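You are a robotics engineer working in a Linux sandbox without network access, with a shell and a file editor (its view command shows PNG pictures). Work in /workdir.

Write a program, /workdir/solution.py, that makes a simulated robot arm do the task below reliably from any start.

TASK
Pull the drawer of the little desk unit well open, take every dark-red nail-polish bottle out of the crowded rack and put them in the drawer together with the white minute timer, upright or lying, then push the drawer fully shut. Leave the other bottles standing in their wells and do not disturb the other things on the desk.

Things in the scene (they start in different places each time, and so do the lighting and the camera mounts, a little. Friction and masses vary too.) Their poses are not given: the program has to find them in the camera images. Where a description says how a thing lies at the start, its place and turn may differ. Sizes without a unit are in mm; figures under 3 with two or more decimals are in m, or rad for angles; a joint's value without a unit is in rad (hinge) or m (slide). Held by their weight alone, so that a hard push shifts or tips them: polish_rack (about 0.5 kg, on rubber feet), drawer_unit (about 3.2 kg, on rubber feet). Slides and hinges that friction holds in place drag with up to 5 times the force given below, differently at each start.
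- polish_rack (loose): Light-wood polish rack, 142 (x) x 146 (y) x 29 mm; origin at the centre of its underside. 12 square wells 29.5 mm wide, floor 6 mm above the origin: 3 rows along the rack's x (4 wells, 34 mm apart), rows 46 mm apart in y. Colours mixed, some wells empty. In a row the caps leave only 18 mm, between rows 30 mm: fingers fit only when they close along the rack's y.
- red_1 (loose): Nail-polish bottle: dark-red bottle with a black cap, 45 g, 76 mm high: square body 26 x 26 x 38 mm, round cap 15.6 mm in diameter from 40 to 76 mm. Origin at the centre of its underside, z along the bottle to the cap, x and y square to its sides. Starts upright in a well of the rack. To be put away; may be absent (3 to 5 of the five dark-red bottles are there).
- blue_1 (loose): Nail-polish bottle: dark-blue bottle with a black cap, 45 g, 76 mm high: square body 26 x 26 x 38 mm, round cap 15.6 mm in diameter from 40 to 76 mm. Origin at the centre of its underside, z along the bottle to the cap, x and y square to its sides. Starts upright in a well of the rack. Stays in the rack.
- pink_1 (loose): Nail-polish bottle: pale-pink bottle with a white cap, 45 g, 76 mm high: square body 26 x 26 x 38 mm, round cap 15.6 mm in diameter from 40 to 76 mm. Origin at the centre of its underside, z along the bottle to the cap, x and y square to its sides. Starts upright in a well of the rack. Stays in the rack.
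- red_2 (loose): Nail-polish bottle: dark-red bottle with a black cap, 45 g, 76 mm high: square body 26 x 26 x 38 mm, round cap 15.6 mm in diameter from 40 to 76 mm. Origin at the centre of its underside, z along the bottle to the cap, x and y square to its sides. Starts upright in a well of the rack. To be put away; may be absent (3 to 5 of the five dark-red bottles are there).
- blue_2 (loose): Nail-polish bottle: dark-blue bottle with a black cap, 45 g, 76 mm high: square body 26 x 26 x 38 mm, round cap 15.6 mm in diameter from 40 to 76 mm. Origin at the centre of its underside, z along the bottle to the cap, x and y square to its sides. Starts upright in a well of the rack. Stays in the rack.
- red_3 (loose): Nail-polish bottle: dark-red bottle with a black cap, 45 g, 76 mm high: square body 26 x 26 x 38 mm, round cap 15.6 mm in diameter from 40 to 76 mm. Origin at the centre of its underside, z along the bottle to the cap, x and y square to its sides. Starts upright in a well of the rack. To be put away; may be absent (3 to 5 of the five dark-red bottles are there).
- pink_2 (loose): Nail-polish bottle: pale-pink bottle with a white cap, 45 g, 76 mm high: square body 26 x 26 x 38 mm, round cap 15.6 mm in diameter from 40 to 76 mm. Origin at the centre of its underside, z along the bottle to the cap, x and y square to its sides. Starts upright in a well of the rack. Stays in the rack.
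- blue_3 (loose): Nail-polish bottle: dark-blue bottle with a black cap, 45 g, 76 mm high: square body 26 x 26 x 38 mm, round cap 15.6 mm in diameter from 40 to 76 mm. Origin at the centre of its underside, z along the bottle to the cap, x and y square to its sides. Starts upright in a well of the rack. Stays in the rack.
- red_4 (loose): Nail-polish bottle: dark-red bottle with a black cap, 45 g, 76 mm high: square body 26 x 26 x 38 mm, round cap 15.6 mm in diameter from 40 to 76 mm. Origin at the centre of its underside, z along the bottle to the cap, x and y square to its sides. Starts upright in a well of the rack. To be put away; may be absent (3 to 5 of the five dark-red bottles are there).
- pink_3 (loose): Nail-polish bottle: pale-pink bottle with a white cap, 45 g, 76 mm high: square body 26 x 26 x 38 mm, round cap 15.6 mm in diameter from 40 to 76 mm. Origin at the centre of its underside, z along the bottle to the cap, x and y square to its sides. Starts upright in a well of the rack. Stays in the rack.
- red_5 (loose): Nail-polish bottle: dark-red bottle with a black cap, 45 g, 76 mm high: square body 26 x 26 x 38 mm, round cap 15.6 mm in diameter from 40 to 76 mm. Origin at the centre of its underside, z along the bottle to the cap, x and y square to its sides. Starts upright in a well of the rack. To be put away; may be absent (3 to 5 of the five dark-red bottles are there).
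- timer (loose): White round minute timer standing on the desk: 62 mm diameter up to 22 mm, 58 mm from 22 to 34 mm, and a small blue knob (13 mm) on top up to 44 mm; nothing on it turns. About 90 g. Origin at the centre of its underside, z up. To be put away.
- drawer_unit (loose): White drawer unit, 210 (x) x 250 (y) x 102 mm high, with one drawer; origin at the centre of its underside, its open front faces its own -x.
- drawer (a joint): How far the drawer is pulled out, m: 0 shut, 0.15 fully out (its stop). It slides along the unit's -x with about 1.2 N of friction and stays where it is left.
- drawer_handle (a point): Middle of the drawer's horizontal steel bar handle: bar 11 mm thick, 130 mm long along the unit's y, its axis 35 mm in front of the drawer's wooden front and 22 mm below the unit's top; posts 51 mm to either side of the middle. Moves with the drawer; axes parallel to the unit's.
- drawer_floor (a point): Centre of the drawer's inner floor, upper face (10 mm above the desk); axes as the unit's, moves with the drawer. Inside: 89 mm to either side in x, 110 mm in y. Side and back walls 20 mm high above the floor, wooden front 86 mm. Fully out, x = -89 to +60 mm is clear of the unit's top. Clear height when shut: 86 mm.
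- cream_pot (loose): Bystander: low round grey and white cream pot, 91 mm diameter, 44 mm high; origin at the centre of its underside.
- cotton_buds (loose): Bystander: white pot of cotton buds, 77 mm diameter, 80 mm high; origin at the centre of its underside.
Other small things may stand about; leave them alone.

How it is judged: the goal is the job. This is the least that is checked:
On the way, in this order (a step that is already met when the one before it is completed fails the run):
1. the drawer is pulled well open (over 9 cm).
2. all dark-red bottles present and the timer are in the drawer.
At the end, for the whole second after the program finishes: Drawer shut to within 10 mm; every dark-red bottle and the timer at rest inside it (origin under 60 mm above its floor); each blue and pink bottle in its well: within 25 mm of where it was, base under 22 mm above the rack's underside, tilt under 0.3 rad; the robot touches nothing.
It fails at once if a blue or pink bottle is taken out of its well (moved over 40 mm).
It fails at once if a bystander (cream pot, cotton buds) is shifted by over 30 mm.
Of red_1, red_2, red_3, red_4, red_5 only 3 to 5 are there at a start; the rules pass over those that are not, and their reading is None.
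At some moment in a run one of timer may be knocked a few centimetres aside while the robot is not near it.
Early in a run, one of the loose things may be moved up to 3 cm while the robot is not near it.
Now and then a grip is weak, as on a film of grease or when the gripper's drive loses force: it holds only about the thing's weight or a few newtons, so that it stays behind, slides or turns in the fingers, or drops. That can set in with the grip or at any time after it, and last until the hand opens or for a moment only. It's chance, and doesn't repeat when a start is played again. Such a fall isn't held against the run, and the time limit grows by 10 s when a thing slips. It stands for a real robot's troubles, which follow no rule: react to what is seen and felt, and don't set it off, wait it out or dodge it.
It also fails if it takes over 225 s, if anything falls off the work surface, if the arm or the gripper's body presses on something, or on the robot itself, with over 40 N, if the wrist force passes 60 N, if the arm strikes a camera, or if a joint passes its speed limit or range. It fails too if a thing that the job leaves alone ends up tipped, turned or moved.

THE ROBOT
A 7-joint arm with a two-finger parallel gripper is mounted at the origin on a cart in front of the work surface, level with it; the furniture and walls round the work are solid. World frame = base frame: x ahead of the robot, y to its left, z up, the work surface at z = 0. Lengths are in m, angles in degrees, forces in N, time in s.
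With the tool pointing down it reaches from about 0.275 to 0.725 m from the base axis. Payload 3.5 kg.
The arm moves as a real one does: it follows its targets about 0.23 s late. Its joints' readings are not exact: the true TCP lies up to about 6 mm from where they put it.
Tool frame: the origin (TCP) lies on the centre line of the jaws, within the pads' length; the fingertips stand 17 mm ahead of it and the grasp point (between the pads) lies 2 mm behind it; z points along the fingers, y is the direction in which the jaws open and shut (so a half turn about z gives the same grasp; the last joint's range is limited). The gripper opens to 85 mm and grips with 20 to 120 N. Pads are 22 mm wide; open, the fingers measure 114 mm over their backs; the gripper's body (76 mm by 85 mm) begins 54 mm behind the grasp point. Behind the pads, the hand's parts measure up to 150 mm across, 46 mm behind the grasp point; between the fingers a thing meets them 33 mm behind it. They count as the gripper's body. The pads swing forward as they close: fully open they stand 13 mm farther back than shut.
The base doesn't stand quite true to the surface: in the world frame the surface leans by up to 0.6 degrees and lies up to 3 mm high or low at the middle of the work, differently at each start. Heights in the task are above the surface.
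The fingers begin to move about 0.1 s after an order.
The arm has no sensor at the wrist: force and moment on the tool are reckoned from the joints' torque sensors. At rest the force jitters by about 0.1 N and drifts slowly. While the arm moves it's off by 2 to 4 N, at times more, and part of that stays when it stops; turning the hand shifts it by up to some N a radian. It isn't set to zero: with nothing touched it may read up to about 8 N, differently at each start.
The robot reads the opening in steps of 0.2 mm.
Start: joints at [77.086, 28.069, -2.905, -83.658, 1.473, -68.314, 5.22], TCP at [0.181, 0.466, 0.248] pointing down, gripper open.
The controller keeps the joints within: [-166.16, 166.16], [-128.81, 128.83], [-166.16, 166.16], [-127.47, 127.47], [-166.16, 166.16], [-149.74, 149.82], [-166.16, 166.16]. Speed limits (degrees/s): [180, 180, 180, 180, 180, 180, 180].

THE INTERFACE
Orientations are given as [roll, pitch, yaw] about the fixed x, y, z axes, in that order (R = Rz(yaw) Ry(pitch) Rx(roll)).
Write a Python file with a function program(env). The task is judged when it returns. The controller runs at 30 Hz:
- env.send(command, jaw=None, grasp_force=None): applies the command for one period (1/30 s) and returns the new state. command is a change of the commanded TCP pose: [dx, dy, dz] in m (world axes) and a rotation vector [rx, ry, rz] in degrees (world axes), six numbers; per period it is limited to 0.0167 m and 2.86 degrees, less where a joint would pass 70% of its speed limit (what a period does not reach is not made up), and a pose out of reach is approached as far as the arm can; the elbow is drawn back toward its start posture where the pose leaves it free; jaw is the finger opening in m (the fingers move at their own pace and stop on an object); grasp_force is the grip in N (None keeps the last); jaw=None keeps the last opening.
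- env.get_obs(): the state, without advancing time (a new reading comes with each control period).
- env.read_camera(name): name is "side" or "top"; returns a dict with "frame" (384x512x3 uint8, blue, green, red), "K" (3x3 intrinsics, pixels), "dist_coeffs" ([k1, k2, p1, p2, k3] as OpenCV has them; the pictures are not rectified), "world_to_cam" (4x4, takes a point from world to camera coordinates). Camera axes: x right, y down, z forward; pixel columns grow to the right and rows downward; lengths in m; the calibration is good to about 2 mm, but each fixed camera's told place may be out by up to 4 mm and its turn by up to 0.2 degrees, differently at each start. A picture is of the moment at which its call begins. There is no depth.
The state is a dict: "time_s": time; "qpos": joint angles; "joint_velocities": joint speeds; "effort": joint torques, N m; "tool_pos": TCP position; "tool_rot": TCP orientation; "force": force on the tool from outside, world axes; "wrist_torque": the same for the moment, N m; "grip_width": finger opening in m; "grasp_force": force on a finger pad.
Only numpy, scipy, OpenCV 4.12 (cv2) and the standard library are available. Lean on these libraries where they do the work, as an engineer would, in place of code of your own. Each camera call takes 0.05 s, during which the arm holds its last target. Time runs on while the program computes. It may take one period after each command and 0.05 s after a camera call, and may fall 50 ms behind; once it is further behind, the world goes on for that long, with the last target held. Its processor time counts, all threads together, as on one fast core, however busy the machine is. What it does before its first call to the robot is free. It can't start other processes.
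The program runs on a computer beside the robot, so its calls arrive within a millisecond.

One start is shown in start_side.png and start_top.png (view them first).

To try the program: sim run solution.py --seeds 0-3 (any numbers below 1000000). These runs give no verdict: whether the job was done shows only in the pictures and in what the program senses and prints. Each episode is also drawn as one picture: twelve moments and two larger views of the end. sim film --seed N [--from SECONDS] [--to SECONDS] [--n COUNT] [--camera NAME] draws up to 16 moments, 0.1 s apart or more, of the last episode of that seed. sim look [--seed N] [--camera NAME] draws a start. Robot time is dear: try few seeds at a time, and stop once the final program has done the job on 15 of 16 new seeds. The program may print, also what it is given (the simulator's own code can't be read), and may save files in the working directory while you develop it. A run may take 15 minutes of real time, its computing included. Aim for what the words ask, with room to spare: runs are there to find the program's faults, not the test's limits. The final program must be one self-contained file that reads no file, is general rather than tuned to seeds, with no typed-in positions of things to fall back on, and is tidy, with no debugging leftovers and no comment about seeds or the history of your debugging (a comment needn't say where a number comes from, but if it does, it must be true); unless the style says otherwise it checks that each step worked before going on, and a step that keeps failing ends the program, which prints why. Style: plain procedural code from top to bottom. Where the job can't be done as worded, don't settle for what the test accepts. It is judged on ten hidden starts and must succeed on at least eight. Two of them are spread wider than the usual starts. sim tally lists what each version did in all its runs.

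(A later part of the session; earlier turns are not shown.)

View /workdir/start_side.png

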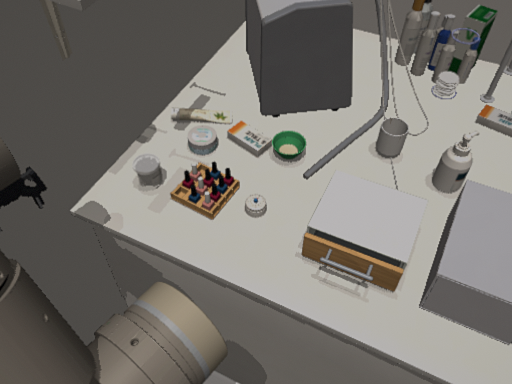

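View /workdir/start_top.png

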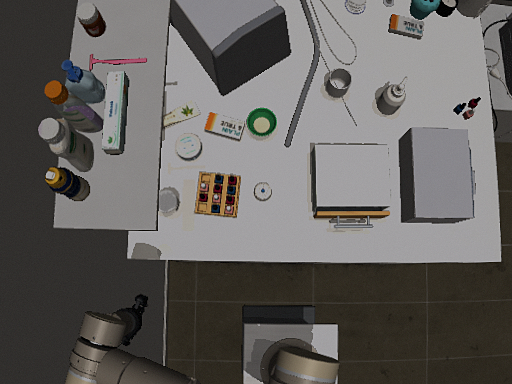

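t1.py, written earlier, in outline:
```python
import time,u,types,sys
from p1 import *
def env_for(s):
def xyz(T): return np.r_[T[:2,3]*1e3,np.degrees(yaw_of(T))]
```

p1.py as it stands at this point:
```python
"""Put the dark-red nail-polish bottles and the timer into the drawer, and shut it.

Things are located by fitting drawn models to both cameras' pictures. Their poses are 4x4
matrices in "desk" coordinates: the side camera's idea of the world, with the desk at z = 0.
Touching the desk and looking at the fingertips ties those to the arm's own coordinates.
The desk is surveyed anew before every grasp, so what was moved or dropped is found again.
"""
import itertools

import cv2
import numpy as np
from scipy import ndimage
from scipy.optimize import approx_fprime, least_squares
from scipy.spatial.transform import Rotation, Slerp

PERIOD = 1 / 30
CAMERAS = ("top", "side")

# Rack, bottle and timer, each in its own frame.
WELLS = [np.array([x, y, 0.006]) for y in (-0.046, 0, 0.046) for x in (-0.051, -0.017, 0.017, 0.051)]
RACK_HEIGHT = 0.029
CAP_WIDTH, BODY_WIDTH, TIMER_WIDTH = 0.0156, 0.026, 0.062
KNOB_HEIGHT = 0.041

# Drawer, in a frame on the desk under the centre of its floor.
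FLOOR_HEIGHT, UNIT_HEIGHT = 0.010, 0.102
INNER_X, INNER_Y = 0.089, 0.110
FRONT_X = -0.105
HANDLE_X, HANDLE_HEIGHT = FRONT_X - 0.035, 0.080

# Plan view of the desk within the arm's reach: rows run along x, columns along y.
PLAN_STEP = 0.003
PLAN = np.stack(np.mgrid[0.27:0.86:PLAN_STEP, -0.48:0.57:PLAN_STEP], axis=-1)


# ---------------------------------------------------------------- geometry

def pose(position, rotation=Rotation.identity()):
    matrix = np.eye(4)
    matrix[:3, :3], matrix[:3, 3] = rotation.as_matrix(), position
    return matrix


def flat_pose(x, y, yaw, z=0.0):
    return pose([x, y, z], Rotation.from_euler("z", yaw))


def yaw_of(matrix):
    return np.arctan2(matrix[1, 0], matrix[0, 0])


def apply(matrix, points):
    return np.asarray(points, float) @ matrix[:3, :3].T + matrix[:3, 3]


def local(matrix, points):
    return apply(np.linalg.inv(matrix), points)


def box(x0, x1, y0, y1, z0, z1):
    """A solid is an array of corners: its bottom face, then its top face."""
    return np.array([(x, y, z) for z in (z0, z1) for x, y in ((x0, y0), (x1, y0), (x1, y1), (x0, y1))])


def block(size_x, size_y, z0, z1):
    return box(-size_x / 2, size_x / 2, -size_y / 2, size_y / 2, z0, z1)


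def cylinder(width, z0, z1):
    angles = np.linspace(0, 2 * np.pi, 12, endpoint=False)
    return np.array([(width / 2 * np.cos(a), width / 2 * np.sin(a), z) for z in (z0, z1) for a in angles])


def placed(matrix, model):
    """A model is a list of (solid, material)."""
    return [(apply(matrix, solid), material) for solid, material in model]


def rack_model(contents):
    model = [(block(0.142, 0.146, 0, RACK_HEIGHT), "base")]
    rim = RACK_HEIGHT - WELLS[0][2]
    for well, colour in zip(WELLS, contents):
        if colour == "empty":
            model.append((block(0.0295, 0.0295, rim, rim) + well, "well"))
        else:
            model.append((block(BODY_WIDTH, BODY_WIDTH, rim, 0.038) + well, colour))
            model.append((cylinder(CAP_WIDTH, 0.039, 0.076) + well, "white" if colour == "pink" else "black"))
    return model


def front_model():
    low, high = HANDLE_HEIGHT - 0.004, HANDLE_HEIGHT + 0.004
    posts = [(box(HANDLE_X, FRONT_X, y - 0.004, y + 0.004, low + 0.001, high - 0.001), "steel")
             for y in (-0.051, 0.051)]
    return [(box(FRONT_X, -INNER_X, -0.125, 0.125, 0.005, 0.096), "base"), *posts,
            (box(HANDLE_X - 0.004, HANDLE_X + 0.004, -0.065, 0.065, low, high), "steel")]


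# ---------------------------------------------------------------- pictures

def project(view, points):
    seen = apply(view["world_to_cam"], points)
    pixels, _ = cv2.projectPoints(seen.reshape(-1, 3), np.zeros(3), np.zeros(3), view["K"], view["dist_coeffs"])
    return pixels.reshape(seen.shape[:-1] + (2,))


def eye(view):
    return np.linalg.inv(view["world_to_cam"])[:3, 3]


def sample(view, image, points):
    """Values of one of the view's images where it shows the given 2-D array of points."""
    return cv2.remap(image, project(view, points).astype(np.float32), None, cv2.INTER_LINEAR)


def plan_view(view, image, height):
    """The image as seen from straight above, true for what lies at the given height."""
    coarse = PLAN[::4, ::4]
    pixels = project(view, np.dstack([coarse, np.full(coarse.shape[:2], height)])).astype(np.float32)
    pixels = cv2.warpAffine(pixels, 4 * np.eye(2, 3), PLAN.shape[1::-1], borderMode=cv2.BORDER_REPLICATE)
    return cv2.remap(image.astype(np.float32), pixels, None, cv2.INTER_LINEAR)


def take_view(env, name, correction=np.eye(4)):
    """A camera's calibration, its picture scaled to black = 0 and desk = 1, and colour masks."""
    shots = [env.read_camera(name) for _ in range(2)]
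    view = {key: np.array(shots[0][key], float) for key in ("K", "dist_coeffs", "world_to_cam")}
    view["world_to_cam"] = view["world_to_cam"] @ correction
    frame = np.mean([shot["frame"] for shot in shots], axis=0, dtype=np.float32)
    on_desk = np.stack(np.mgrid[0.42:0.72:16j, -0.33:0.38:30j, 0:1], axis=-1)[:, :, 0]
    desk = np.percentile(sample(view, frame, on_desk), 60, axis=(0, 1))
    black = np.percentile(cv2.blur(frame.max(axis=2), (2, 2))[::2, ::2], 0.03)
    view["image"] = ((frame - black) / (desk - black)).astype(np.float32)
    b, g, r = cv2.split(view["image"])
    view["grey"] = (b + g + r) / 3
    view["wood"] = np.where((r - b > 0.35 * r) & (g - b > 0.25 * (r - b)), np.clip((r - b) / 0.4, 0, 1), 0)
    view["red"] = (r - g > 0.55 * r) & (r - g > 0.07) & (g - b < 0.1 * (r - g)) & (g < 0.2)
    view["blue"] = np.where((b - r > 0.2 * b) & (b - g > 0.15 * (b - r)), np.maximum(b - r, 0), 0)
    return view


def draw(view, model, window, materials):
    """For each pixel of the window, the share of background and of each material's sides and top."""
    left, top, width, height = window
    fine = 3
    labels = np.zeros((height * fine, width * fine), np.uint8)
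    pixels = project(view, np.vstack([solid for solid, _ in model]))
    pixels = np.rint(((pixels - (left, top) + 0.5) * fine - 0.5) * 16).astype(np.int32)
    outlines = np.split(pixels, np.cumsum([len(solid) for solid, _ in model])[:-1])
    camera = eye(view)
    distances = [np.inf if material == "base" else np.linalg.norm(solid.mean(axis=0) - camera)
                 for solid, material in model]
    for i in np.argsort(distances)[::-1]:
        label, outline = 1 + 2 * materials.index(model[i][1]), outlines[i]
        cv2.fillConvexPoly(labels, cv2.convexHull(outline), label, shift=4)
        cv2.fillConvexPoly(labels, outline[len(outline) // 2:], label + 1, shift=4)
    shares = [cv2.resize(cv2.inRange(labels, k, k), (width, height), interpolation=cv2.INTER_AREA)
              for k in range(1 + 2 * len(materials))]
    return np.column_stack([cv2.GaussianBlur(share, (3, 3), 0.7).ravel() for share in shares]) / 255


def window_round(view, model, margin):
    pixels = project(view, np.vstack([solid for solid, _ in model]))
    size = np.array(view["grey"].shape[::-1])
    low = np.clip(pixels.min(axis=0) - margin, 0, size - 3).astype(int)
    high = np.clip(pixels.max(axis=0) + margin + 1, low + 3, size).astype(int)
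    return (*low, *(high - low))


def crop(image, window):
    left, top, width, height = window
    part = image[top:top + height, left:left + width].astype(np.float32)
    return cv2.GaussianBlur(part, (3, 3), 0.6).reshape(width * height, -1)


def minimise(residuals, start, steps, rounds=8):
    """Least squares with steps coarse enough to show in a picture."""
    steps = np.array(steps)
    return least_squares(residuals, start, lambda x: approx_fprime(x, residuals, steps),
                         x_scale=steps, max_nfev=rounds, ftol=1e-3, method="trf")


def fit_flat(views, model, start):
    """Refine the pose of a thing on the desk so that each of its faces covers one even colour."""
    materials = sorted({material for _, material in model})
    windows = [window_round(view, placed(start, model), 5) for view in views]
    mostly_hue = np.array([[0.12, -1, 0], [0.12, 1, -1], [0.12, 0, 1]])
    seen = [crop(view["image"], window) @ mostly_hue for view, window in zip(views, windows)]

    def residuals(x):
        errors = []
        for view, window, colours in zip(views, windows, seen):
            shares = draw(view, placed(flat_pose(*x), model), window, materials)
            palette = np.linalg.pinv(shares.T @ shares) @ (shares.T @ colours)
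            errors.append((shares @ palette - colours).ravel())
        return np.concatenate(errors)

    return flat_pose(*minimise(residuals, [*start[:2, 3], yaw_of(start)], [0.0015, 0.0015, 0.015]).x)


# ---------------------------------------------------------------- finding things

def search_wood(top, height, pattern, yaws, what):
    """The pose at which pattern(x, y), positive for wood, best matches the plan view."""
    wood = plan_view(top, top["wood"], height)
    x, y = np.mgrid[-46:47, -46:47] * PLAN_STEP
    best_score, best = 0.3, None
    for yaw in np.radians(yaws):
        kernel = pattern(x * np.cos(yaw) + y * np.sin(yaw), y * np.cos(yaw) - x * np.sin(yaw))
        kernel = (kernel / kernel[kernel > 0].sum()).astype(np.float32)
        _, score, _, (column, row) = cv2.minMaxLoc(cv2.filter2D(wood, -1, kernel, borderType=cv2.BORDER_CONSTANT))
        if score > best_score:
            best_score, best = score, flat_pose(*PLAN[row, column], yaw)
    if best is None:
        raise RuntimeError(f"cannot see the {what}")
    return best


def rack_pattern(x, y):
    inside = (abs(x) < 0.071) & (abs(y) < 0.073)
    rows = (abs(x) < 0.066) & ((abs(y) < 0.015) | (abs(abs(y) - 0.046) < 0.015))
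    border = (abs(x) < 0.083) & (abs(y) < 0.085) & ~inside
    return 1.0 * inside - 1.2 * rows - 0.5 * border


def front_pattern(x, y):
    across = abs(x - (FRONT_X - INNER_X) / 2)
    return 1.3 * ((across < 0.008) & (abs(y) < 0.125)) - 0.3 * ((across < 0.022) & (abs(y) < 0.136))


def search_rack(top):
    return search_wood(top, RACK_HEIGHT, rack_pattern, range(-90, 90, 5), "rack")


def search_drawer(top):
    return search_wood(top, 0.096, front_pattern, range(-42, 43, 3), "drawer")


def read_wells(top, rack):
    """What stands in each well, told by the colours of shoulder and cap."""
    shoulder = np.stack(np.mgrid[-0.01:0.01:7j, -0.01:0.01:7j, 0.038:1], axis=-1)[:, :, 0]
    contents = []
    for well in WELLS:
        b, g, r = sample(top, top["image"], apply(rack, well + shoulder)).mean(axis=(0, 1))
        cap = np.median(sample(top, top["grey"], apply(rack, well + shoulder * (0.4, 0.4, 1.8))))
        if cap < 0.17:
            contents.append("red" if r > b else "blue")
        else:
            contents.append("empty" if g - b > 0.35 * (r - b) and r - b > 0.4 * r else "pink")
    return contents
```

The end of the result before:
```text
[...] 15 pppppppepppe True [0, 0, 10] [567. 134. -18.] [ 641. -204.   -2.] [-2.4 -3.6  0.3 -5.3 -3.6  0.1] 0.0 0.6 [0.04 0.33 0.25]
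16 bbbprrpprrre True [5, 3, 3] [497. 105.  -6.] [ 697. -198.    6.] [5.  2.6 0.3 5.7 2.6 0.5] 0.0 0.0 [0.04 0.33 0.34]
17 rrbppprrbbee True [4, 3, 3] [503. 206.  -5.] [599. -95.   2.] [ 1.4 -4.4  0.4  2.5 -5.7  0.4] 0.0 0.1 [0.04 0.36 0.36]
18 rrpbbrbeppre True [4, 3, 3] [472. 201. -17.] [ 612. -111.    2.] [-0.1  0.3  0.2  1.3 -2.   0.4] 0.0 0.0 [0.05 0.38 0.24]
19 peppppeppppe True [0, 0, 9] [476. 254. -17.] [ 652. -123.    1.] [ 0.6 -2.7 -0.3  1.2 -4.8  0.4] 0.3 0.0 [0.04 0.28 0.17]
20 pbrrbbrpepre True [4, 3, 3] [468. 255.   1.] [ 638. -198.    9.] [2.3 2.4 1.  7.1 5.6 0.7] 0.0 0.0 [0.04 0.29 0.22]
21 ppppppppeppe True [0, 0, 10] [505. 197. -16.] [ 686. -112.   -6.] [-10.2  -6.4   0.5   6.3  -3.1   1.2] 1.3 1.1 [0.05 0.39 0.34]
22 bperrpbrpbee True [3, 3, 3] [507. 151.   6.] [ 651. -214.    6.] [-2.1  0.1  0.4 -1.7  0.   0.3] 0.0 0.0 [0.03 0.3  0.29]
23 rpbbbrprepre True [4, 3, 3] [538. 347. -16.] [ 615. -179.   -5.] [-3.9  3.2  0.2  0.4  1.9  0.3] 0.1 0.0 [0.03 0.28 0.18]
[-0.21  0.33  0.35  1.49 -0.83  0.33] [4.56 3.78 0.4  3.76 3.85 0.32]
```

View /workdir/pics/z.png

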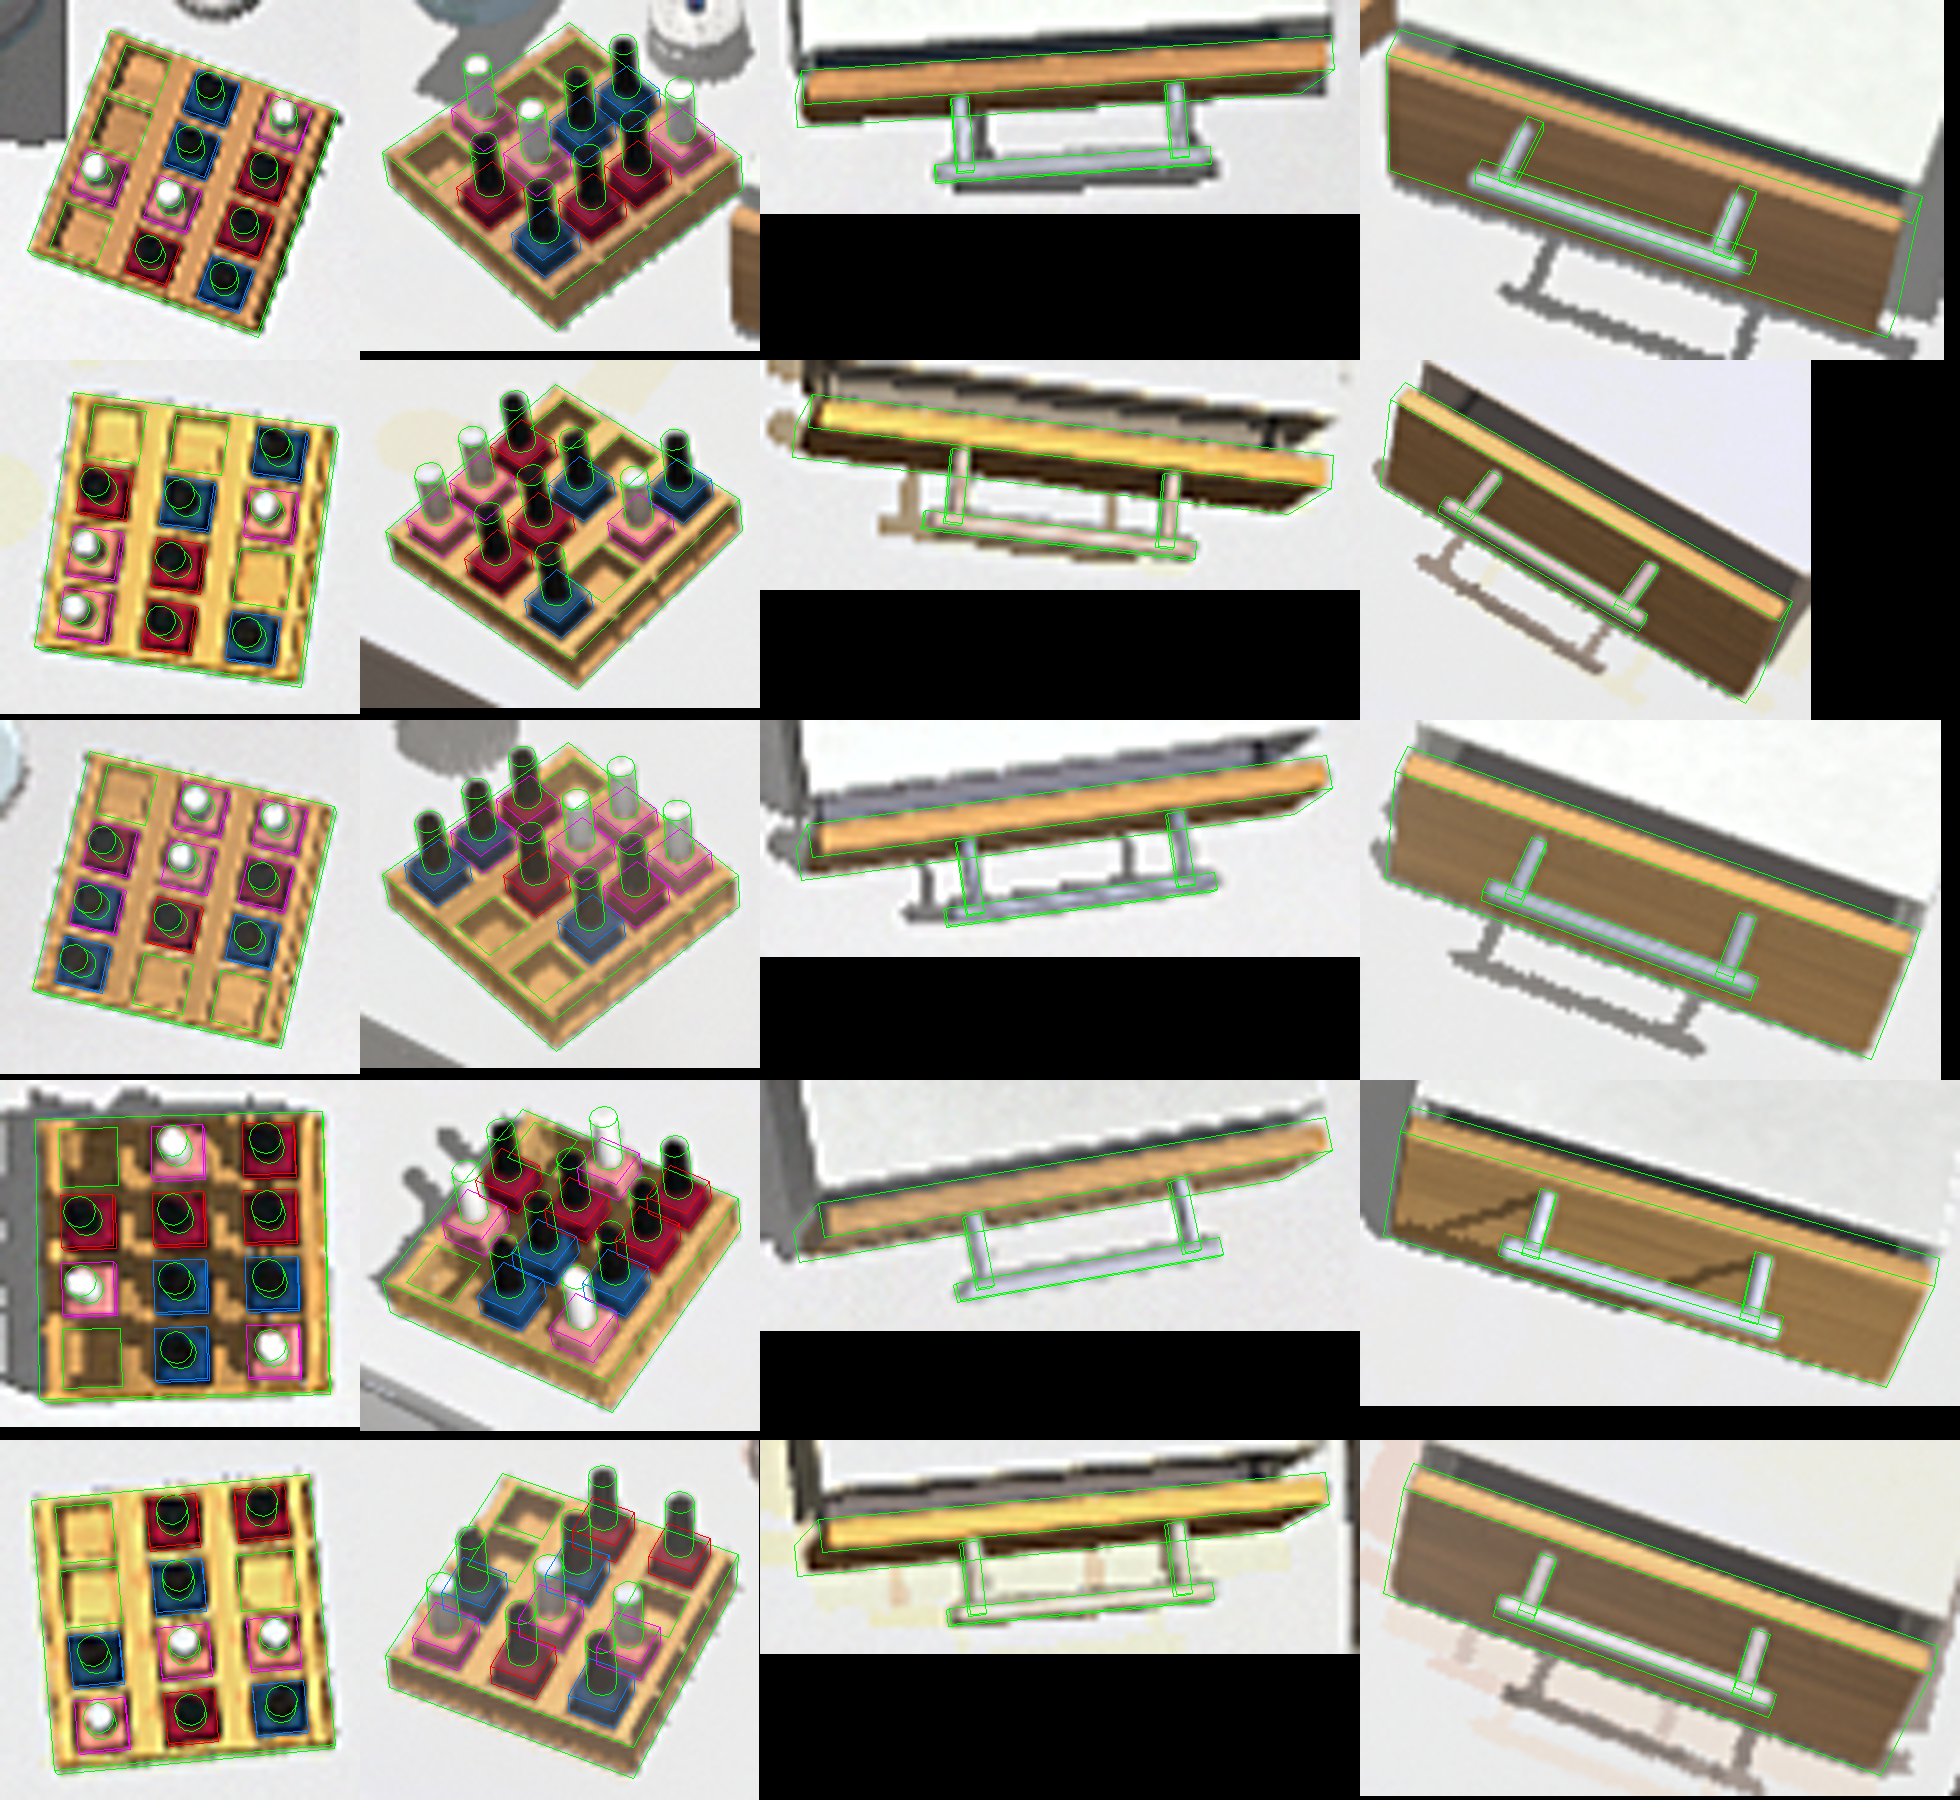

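```bash
cd /workdir; export OPENBLAS_NUM_THREADS=1; cat > t2.py <<'E'
from t1 import *
import p1
F=[];dims=[]
for s in range(24):
    e=env_for(s);top,side=take_view(e,'top'),take_view(e,'side')
    r=search_rack(top);rt=fit_flat([top],rack_model(read_wells(top,r)),r)
    sh = np.stack(np.mgrid[-0.01:0.01:7j, -0.01:0.01:7j, 0.038:1], axis=-1)[:, :, 0]
    for rack in (r,rt):
      for well in WELLS:
        b, g, rr = sample(top, top["image"], apply(rack, well + sh)).mean(axis=(0, 1))
        cb,cg,cr = np.median(sample(top, top["image"], apply(rack, well + sh * (0.4, 0.4, 1.8))),axis=(0,1))
        F.append((b,g,rr,cb,cg,cr))
    d=search_drawer(top);dt=fit_flat([top],front_model(),d);ds=fit_flat([side],front_model(),dt)
    W=[window_round(v,placed(T,front_model()),5) for v,T in((top,dt),(side,ds))]
    M=np.array([[0.05, -1, 0], [0.05, 1, -1], [0.05, 0, 1]])
    seen=[crop(v['image'],w)@M for v,w in zip((top,side),W)]
    def res(x):
        m=front_model();m[0]=(box(FRONT_X,FRONT_X+x[6],-x[7],x[7],x[8],x[9]),'base');E=[]
        for v,w,c,p in zip((top,side),W,seen,(x[:3],x[3:6])):
            S=draw(v,placed(flat_pose(*p),m),w,['base','steel']);E.append((S@np.linalg.lstsq(S,c,rcond=None)[0]-c).ravel())
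        return np.concatenate(E)
    x=minimise(res,[*dt[:2,3],yaw_of(dt),*ds[:2,3],yaw_of(ds),.014,.123,.006,.096],[.0015,.0015,.015]*2+[.0015]*4,20).x
    dims.append(x[6:])
print(np.median(dims,0),np.std(dims,0))
F=np.array(F);im=np.full((700,1400,3),255,np.uint8)
for b,g,r,cb,cg,cr in F:
    col=tuple(int(np.clip(v*255,0,255)) for v in(b,g,r))
    cv2.circle(im,(int(200+500*(r-b)),int(650-500*cb)),3,col,-1);cv2.circle(im,(int(900+1000*(g-b)),int(650-500*g)),3,col,-1)
for k in range(12): cv2.line(im,(0,650-50*k),(1400,650-50*k),(200,200,200))
for x in (200,900,1000):cv2.line(im,(x,0),(x,700),(0,0,0))
cv2.imwrite('pics/z.png',im)
E
python3 t2.py
```

View /workdir/pics/z.png

```text
[0.01226317 0.12180167 0.00742706 0.09578842] [0.00091658 0.00061154 0.0021094  0.00536638]
```

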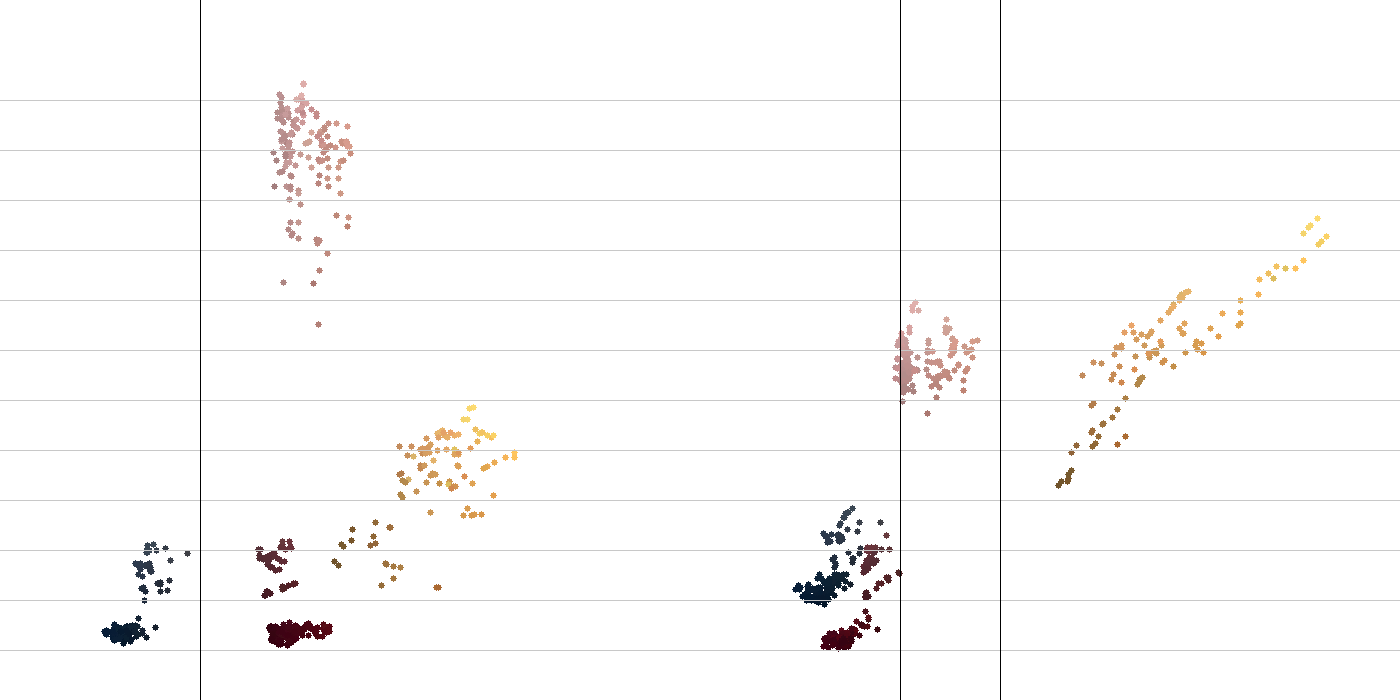

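```bash
cd /workdir; export OPENBLAS_NUM_THREADS=1; python3 - <<'E'
s=open('p1.py').read()
s=s.replace("FRONT_X = -0.105","FRONT_X = -0.101").replace("-0.125, 0.125, 0.005, 0.096","-0.122, 0.122, 0.007, 0.096")
a=s.index("        cap = np.median(sample(top");b=s.index("    return contents")
s=s[:a]+'''        if g - b > max(0.22 * g, 0.06):
            contents.append("empty")
        elif g > 0.37:
            contents.append("pink")
        else:
            contents.append("red" if r - g > 0.06 else "blue")
'''+s[b:]
s=s.replace("(across < 0.008) & (abs(y) < 0.125)","(across < 0.007) & (abs(y) < 0.122)")
s=s.replace("[[0.12, -1, 0], [0.12, 1, -1], [0.12, 0, 1]]","[[0.06, -1, 0], [0.06, 1, -1], [0.06, 0, 1]]")
a=s.index("    steps = np.array(steps)");b=s.index("def fit_flat")
s=s[:a]+'''    def scaled(x):
        return residuals(start + x * steps)

    fit = least_squares(scaled, np.zeros(len(start)), lambda x: approx_fprime(x, scaled, 1.0),
                        x_scale=2.0, max_nfev=rounds, ftol=1e-4, xtol=0.02)
    return start + fit.x * steps, fit.cost


'''+s[b:]
s=s.replace("rounds=8","rounds=10").replace("0.015]).x)","0.015])[0])")
open('p1.py','w').write(s)
E
python3 t1.py
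cat > p3.py <<'E'


# ---------------------------------------------------------------- moving

def tool_pose(position, yaw):
    """The tool pointing down, its jaws along the y axis of a frame with that yaw."""
    return pose(position, Rotation.from_euler("xyz", [np.pi, 0, yaw]))


def measured_pose(state):
    return pose(state["tool_pos"], Rotation.from_euler("xyz", state["tool_rot"], degrees=True))


def to_arm(arm, target):
    """A pose in desk coordinates as the arm has to be told it."""
    told = target.copy()
    if arm["offsets"]:
        spots, offsets = zip(*arm["offsets"])
        nearness = 1 / (np.sum((np.array(spots) - target[:2, 3]) ** 2, axis=1) + 0.003)
        told[:3, 3] += np.average(offsets, axis=0, weights=nearness)
    return told


def difference(target, origin):
    turn = Rotation.from_matrix(target[:3, :3] @ origin[:3, :3].T)
    return np.r_[target[:3, 3] - origin[:3, 3], turn.as_rotvec(degrees=True)]


def command(arm, told):
    state = arm["env"].send(difference(told, arm["told"]))
    arm["told"] = told
    return state


def wait(arm, seconds):
    for _ in range(round(seconds / PERIOD)):
        state = arm["env"].send(np.zeros(6))
    return state


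def set_jaw(arm, opening):
    arm["env"].send(np.zeros(6), jaw=min(opening, 0.085), grasp_force=GRIP_FORCE)


def between(start, end, shares):
    turns = Slerp([0, 1], Rotation.from_matrix([start[:3, :3], end[:3, :3]]))(shares)
    return [pose(start[:3, 3] + share * (end[:3, 3] - start[:3, 3]), turn) for share, turn in zip(shares, turns)]


def move(arm, target, speed=0.42):
    """A smooth straight move with the given top speed."""
    end = to_arm(arm, target)
    distance, angle = np.linalg.norm(difference(end, arm["told"]).reshape(2, 3), axis=1)
    steps = int(max(np.pi / 2 * distance / speed, angle / 45, np.sqrt(3 * distance), 0.15) / PERIOD) + 1
    for told in between(arm["told"], end, np.sin(np.linspace(0, np.pi / 2, steps + 1)[1:]) ** 2):
        command(arm, told)


def settle(arm):
    """In free air: let the arm catch up, and make up for what it falls short."""
    for _ in range(12):
        error = difference(arm["told"], measured_pose(wait(arm, 0.45)))
        arm["env"].send(error)
        if np.linalg.norm(error[:3]) < 0.003 and np.linalg.norm(error[3:]) < 1:
            return
    raise RuntimeError("the arm does not reach its target")


def creep(arm, target, speed, limit):
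    """Move slowly until something resists. Returns the TCP position there, or None at the target."""
    start, end = arm["told"], to_arm(arm, target)
    way = end[:3, 3] - start[:3, 3]
    distance = np.linalg.norm(way) + 1e-9
    resting = arm["env"].get_obs()["force"]
    shares = np.arange(PERIOD, distance / speed + 0.3, PERIOD) * speed / distance
    for told in between(start, end, np.minimum(shares, 1)):
        state = command(arm, told)
        if (resting - state["force"]) @ way / distance > limit:
            eased = told.copy()
            eased[:3, 3] -= way * ((told[:3, 3] - state["tool_pos"]) @ way) / distance ** 2
            command(arm, eased)
            return state["tool_pos"]
    return None
E
cat p1.py p3.py > exp2.py; cat >> exp2.py <<'E'
GRIP_FORCE=30
import pickle
def program(env):
    arm=dict(env=env,told=measured_pose(env.get_obs()),offsets=[])
    set_jaw(arm,0);move(arm,tool_pose([.24,.30,.2],np.radians(20)));settle(arm)
    top,side=take_view(env,'top'),take_view(env,'side');rack=search_rack(top);dr=search_drawer(top)
    shots=[]
    for spot in (apply(rack,[-.02,-.125,0]),apply(dr,[-.2,0,0])):
        spot[0]=max(spot[0],.4)
        d=spot-eye(side);yaw=np.arctan2(d[1],d[0])
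        for z in (.15,.11,.07,.15):
            move(arm,tool_pose([*spot[:2],z],yaw));wait(arm,.5);shots.append((measured_pose(env.get_obs()),take_view(env,'side')))
    pickle.dump((top,side,shots),open('data/e2_%d.pkl'%(rack[0,3]*1e6+rack[1,3]*1e3),'wb'))
    if rack[1,3]>.34:
      for p in ([.55,.41],[.55,.34]):
        move(arm,tool_pose([.5,.15,.13],0));move(arm,tool_pose([*p,.125],0),.15);settle(arm)
        e0=env.get_obs()['effort']
        for z in np.arange(.125,.2,.0003):
            o=command(arm,tool_pose([*p,z],0))
            if abs(o['effort']-e0).max()>9: break
            if round(z*1e4)%30==20: print(round(z,3),o['tool_pos'].round(4),(o['effort']-e0).round(1)[:4]) if round(z*1e4)%60==20 else 0
        print('END',p,z,o['tool_pos'],(o['effort']-e0).round(1));move(arm,tool_pose([*p,.125],0))
E
sim run exp2.py --seeds 5,10,11,20,22,23
```

```text
0 brrprpbbepee True [3, 3, 3] [546. 201. -20.] [608. -46.   4.] [-5.5  1.9  0.3 -7.   1.9 -0.1] 0.0 2.4 [0.06 0.34 0.34]
1 ppbrrbrprbre True [5, 3, 3] [536. 192.  18.] [ 624. -215.   -2.] [ 6.6 -7.5  0.8  3.3 -7.9  0.2] 4.7 0.4 [0.05 0.38 0.4 ]
2 prbbrpbrpeee True [3, 3, 3] [569. 273. -16.] [ 703. -186.   -8.] [ 0.1  5.4 -0.2 -1.8  3.7 -0.1] 0.0 0.1 [0.04 0.36 0.28]
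3 pbrprpbbreee True [3, 3, 3] [536. 306.   4.] [ 615. -151.   -5.] [ 0.4  0.6 -0.2 -1.5 -0.9 -0.4] 0.0 0.0 [0.04 0.37 0.23]
4 bbrpberprpre True [4, 3, 3] [516. 325. -17.] [ 685. -167.   -6.] [ 3.4  0.1  0.   4.5 -1.5  0.3] 0.0 0.1 [0.04 0.31 0.2 ]
5 bepbrrbeppre True [3, 3, 3] [469. 275.  -9.] [ 622. -182.   -8.] [ 1.6  2.8  0.1 -0.4 -1.9  0.1] 0.0 0.0 [0.04 0.29 0.19]
6 prpbbrrrprbe True [5, 3, 3] [556. 324.  -5.] [ 667. -136.   -3.] [ 5.8  6.1 -0.2  2.4  3.1 -0.3] 0.0 0.0 [0.04 0.32 0.15]
7 rrppbbrrpebe True [4, 3, 3] [586. 265. -11.] [ 671. -155.    6.] [-2.4  2.7  0.1 -5.3 -0.4 -0.3] 0.0 0.1 [0.04 0.33 0.34]
8 bbrpbprprere True [4, 3, 3] [579. 285.  11.] [ 694. -216.   -2.] [ 1.4 -6.2  0.7  1.3 -6.4  0.1] 0.2 0.0 [0.04 0.34 0.31]
9 prerpprbrbbe True [4, 3, 3] [461. 244.  11.] [648. -68.   7.] [-10.    2.9   0.9   5.8   6.1   0.1] 1.3 0.0 [0.04 0.35 0.33]
10 ebrperppbbre True [3, 3, 3] [480. 268. -14.] [ 615. -107.    6.] [ 0.2  4.8  0.1 -0.8  1.8 -0.1] 0.0 0.0 [0.05 0.37 0.26]
11 eprbrbpprbre True [4, 3, 3] [459. 256. -19.] [ 660. -171.   -6.] [ 8.   3.3 -0.2 10.5  3.   0.3] 0.0 0.0 [0.05 0.38 0.25]
12 bprprrpbrrbe True [5, 3, 3] [508. 158. -13.] [ 601. -163.   -7.] [-3.   0.9  1.1 -1.5  1.1  0.5] 0.1 0.2 [0.05 0.39 0.34]
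13 prepebbbprre True [3, 3, 3] [466. 315. -10.] [ 679. -117.   -9.] [-4.   1.7 -0.1 -5.9 -0.1  0.1] 0.0 0.2 [0.04 0.39 0.39]
14 pprbrrepbbre True [4, 3, 3] [541. 286.  15.] [606. -34.   4.] [ 1.2 -4.2  0.9  0.6 -4.4  0.2] 0.2 0.0 [0.04 0.29 0.3 ]
15 rrbbrpperpbe True [4, 3, 3] [567. 134. -18.] [ 639. -204.   -3.] [-2.5 -3.7  0.2 -6.1 -4.8 -0.2] 0.0 0.2 [0.04 0.31 0.36]
16 bbbprrpprrre True [5, 3, 3] [497. 105.  -6.] [ 695. -200.    6.] [4.8 2.5 0.3 5.6 2.7 0.2] 0.0 0.0 [0.06 0.35 0.31]
17 rrbppprrbbee True [4, 3, 3] [503. 206.  -5.] [597. -96.   2.] [ 1.7 -4.2  0.3  0.8 -6.3 -0.1] 0.0 0.0 [0.05 0.38 0.36]
18 rrpbbrbeppre True [4, 3, 3] [472. 201. -16.] [ 608. -112.    1.] [-0.2  0.3  0.2 -0.4 -2.3 -0. ] 0.0 0.0 [0.05 0.39 0.28]
19 pebbpperbrre True [3, 3, 3] [476. 254. -17.] [ 649. -124.    1.] [ 0.9 -2.6 -0.2 -0.6 -5.1 -0.1] 0.0 0.0 [0.04 0.28 0.35]
20 pbrrbbrpepre True [4, 3, 3] [467. 255.   1.] [ 636. -199.    9.] [2.7 2.7 0.6 5.2 5.5 0.3] 0.0 0.0 [0.04 0.27 0.25]
21 bbrrrppberpe True [4, 3, 3] [505. 197. -16.] [ 684. -113.   -7.] [-9.7 -6.5  0.3  5.7 -0.6  1.4] 3.8 0.0 [0.05 0.35 0.37]
22 bperrpbrpbee True [3, 3, 3] [507. 151.   6.] [ 648. -215.    6.] [-2.4  0.   0.5 -2.2  0.3  0.3] 0.0 0.0 [0.05 0.38 0.2 ]
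23 rpbbbrprepre True [4, 3, 3] [538. 347. -16.] [ 613. -179.   -5.] [-3.6  3.5  0.5 -0.7  2.8  0.4] 0.0 0.1 [0.05 0.37 0.26]
[-0.18  0.3   0.28  0.47 -0.44  0.12] [4.45 3.8  0.39 4.25 3.78 0.35]
seed 5: ran (12.65 s, 0.15 s of it while the program computed)
  peaks (forces smoothed over 0.04 s; joint_speed as a share of its limit): {'wrist_N': 1.62, 'joint_speed': 0.42}
seed 10: ran (13.03 s, 0.13 s of it while the program computed)
  peaks (forces smoothed over 0.04 s; joint_speed as a share of its limit): {'wrist_N': 1.52, 'joint_speed': 0.41}
seed 11: ran (13.08 s, 0.18 s of it while the program computed)
  peaks (forces smoothed over 0.04 s; joint_speed as a share of its limit): {'wrist_N': 1.59, 'joint_speed': 0.44}
seed 20: ran (13.42 s, 0.12 s of it while the program computed)
  peaks (forces smoothed over 0.04 s; joint_speed as a share of its limit): {'wrist_N': 1.54, 'joint_speed': 0.39}
seed 22: ran (13.47 s, 0.13 s of it while the program computed)
  peaks (forces smoothed over 0.04 s; joint_speed as a share of its limit): {'wrist_N': 1.51, 'joint_speed': 0.36}
seed 23: ran (22.4 s, 0.17 s of it while the program computed)
  peaks (forces smoothed over 0.04 s; joint_speed as a share of its limit): {'wrist_N': 1.69, 'joint_speed': 0.35}
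  printed:
    END [0.55, 0.41] 0.12589999999999998 [0.55018146 0.41011946 0.12442971] [ -0.2 -12.   -0.1  -4.3  -0.1  -0.1   0. ]
    END [0.55, 0.34] 0.12739999999999996 [0.54986681 0.3400474  0.12518165] [-1.9 -9.1  0.1  0.5 -0.  -0.1 -0. ]
seed 5 drawn, picture: /workdir/pics/film_35_5.png
seed 10 drawn, picture: /workdir/pics/film_35_10.png
seed 11 drawn, picture: /workdir/pics/film_35_11.png
seed 20 drawn, picture: /workdir/pics/film_35_20.png
seed 22 drawn, picture: /workdir/pics/film_35_22.png
seed 23 drawn, picture: /workdir/pics/film_35_23.png
6 run
```

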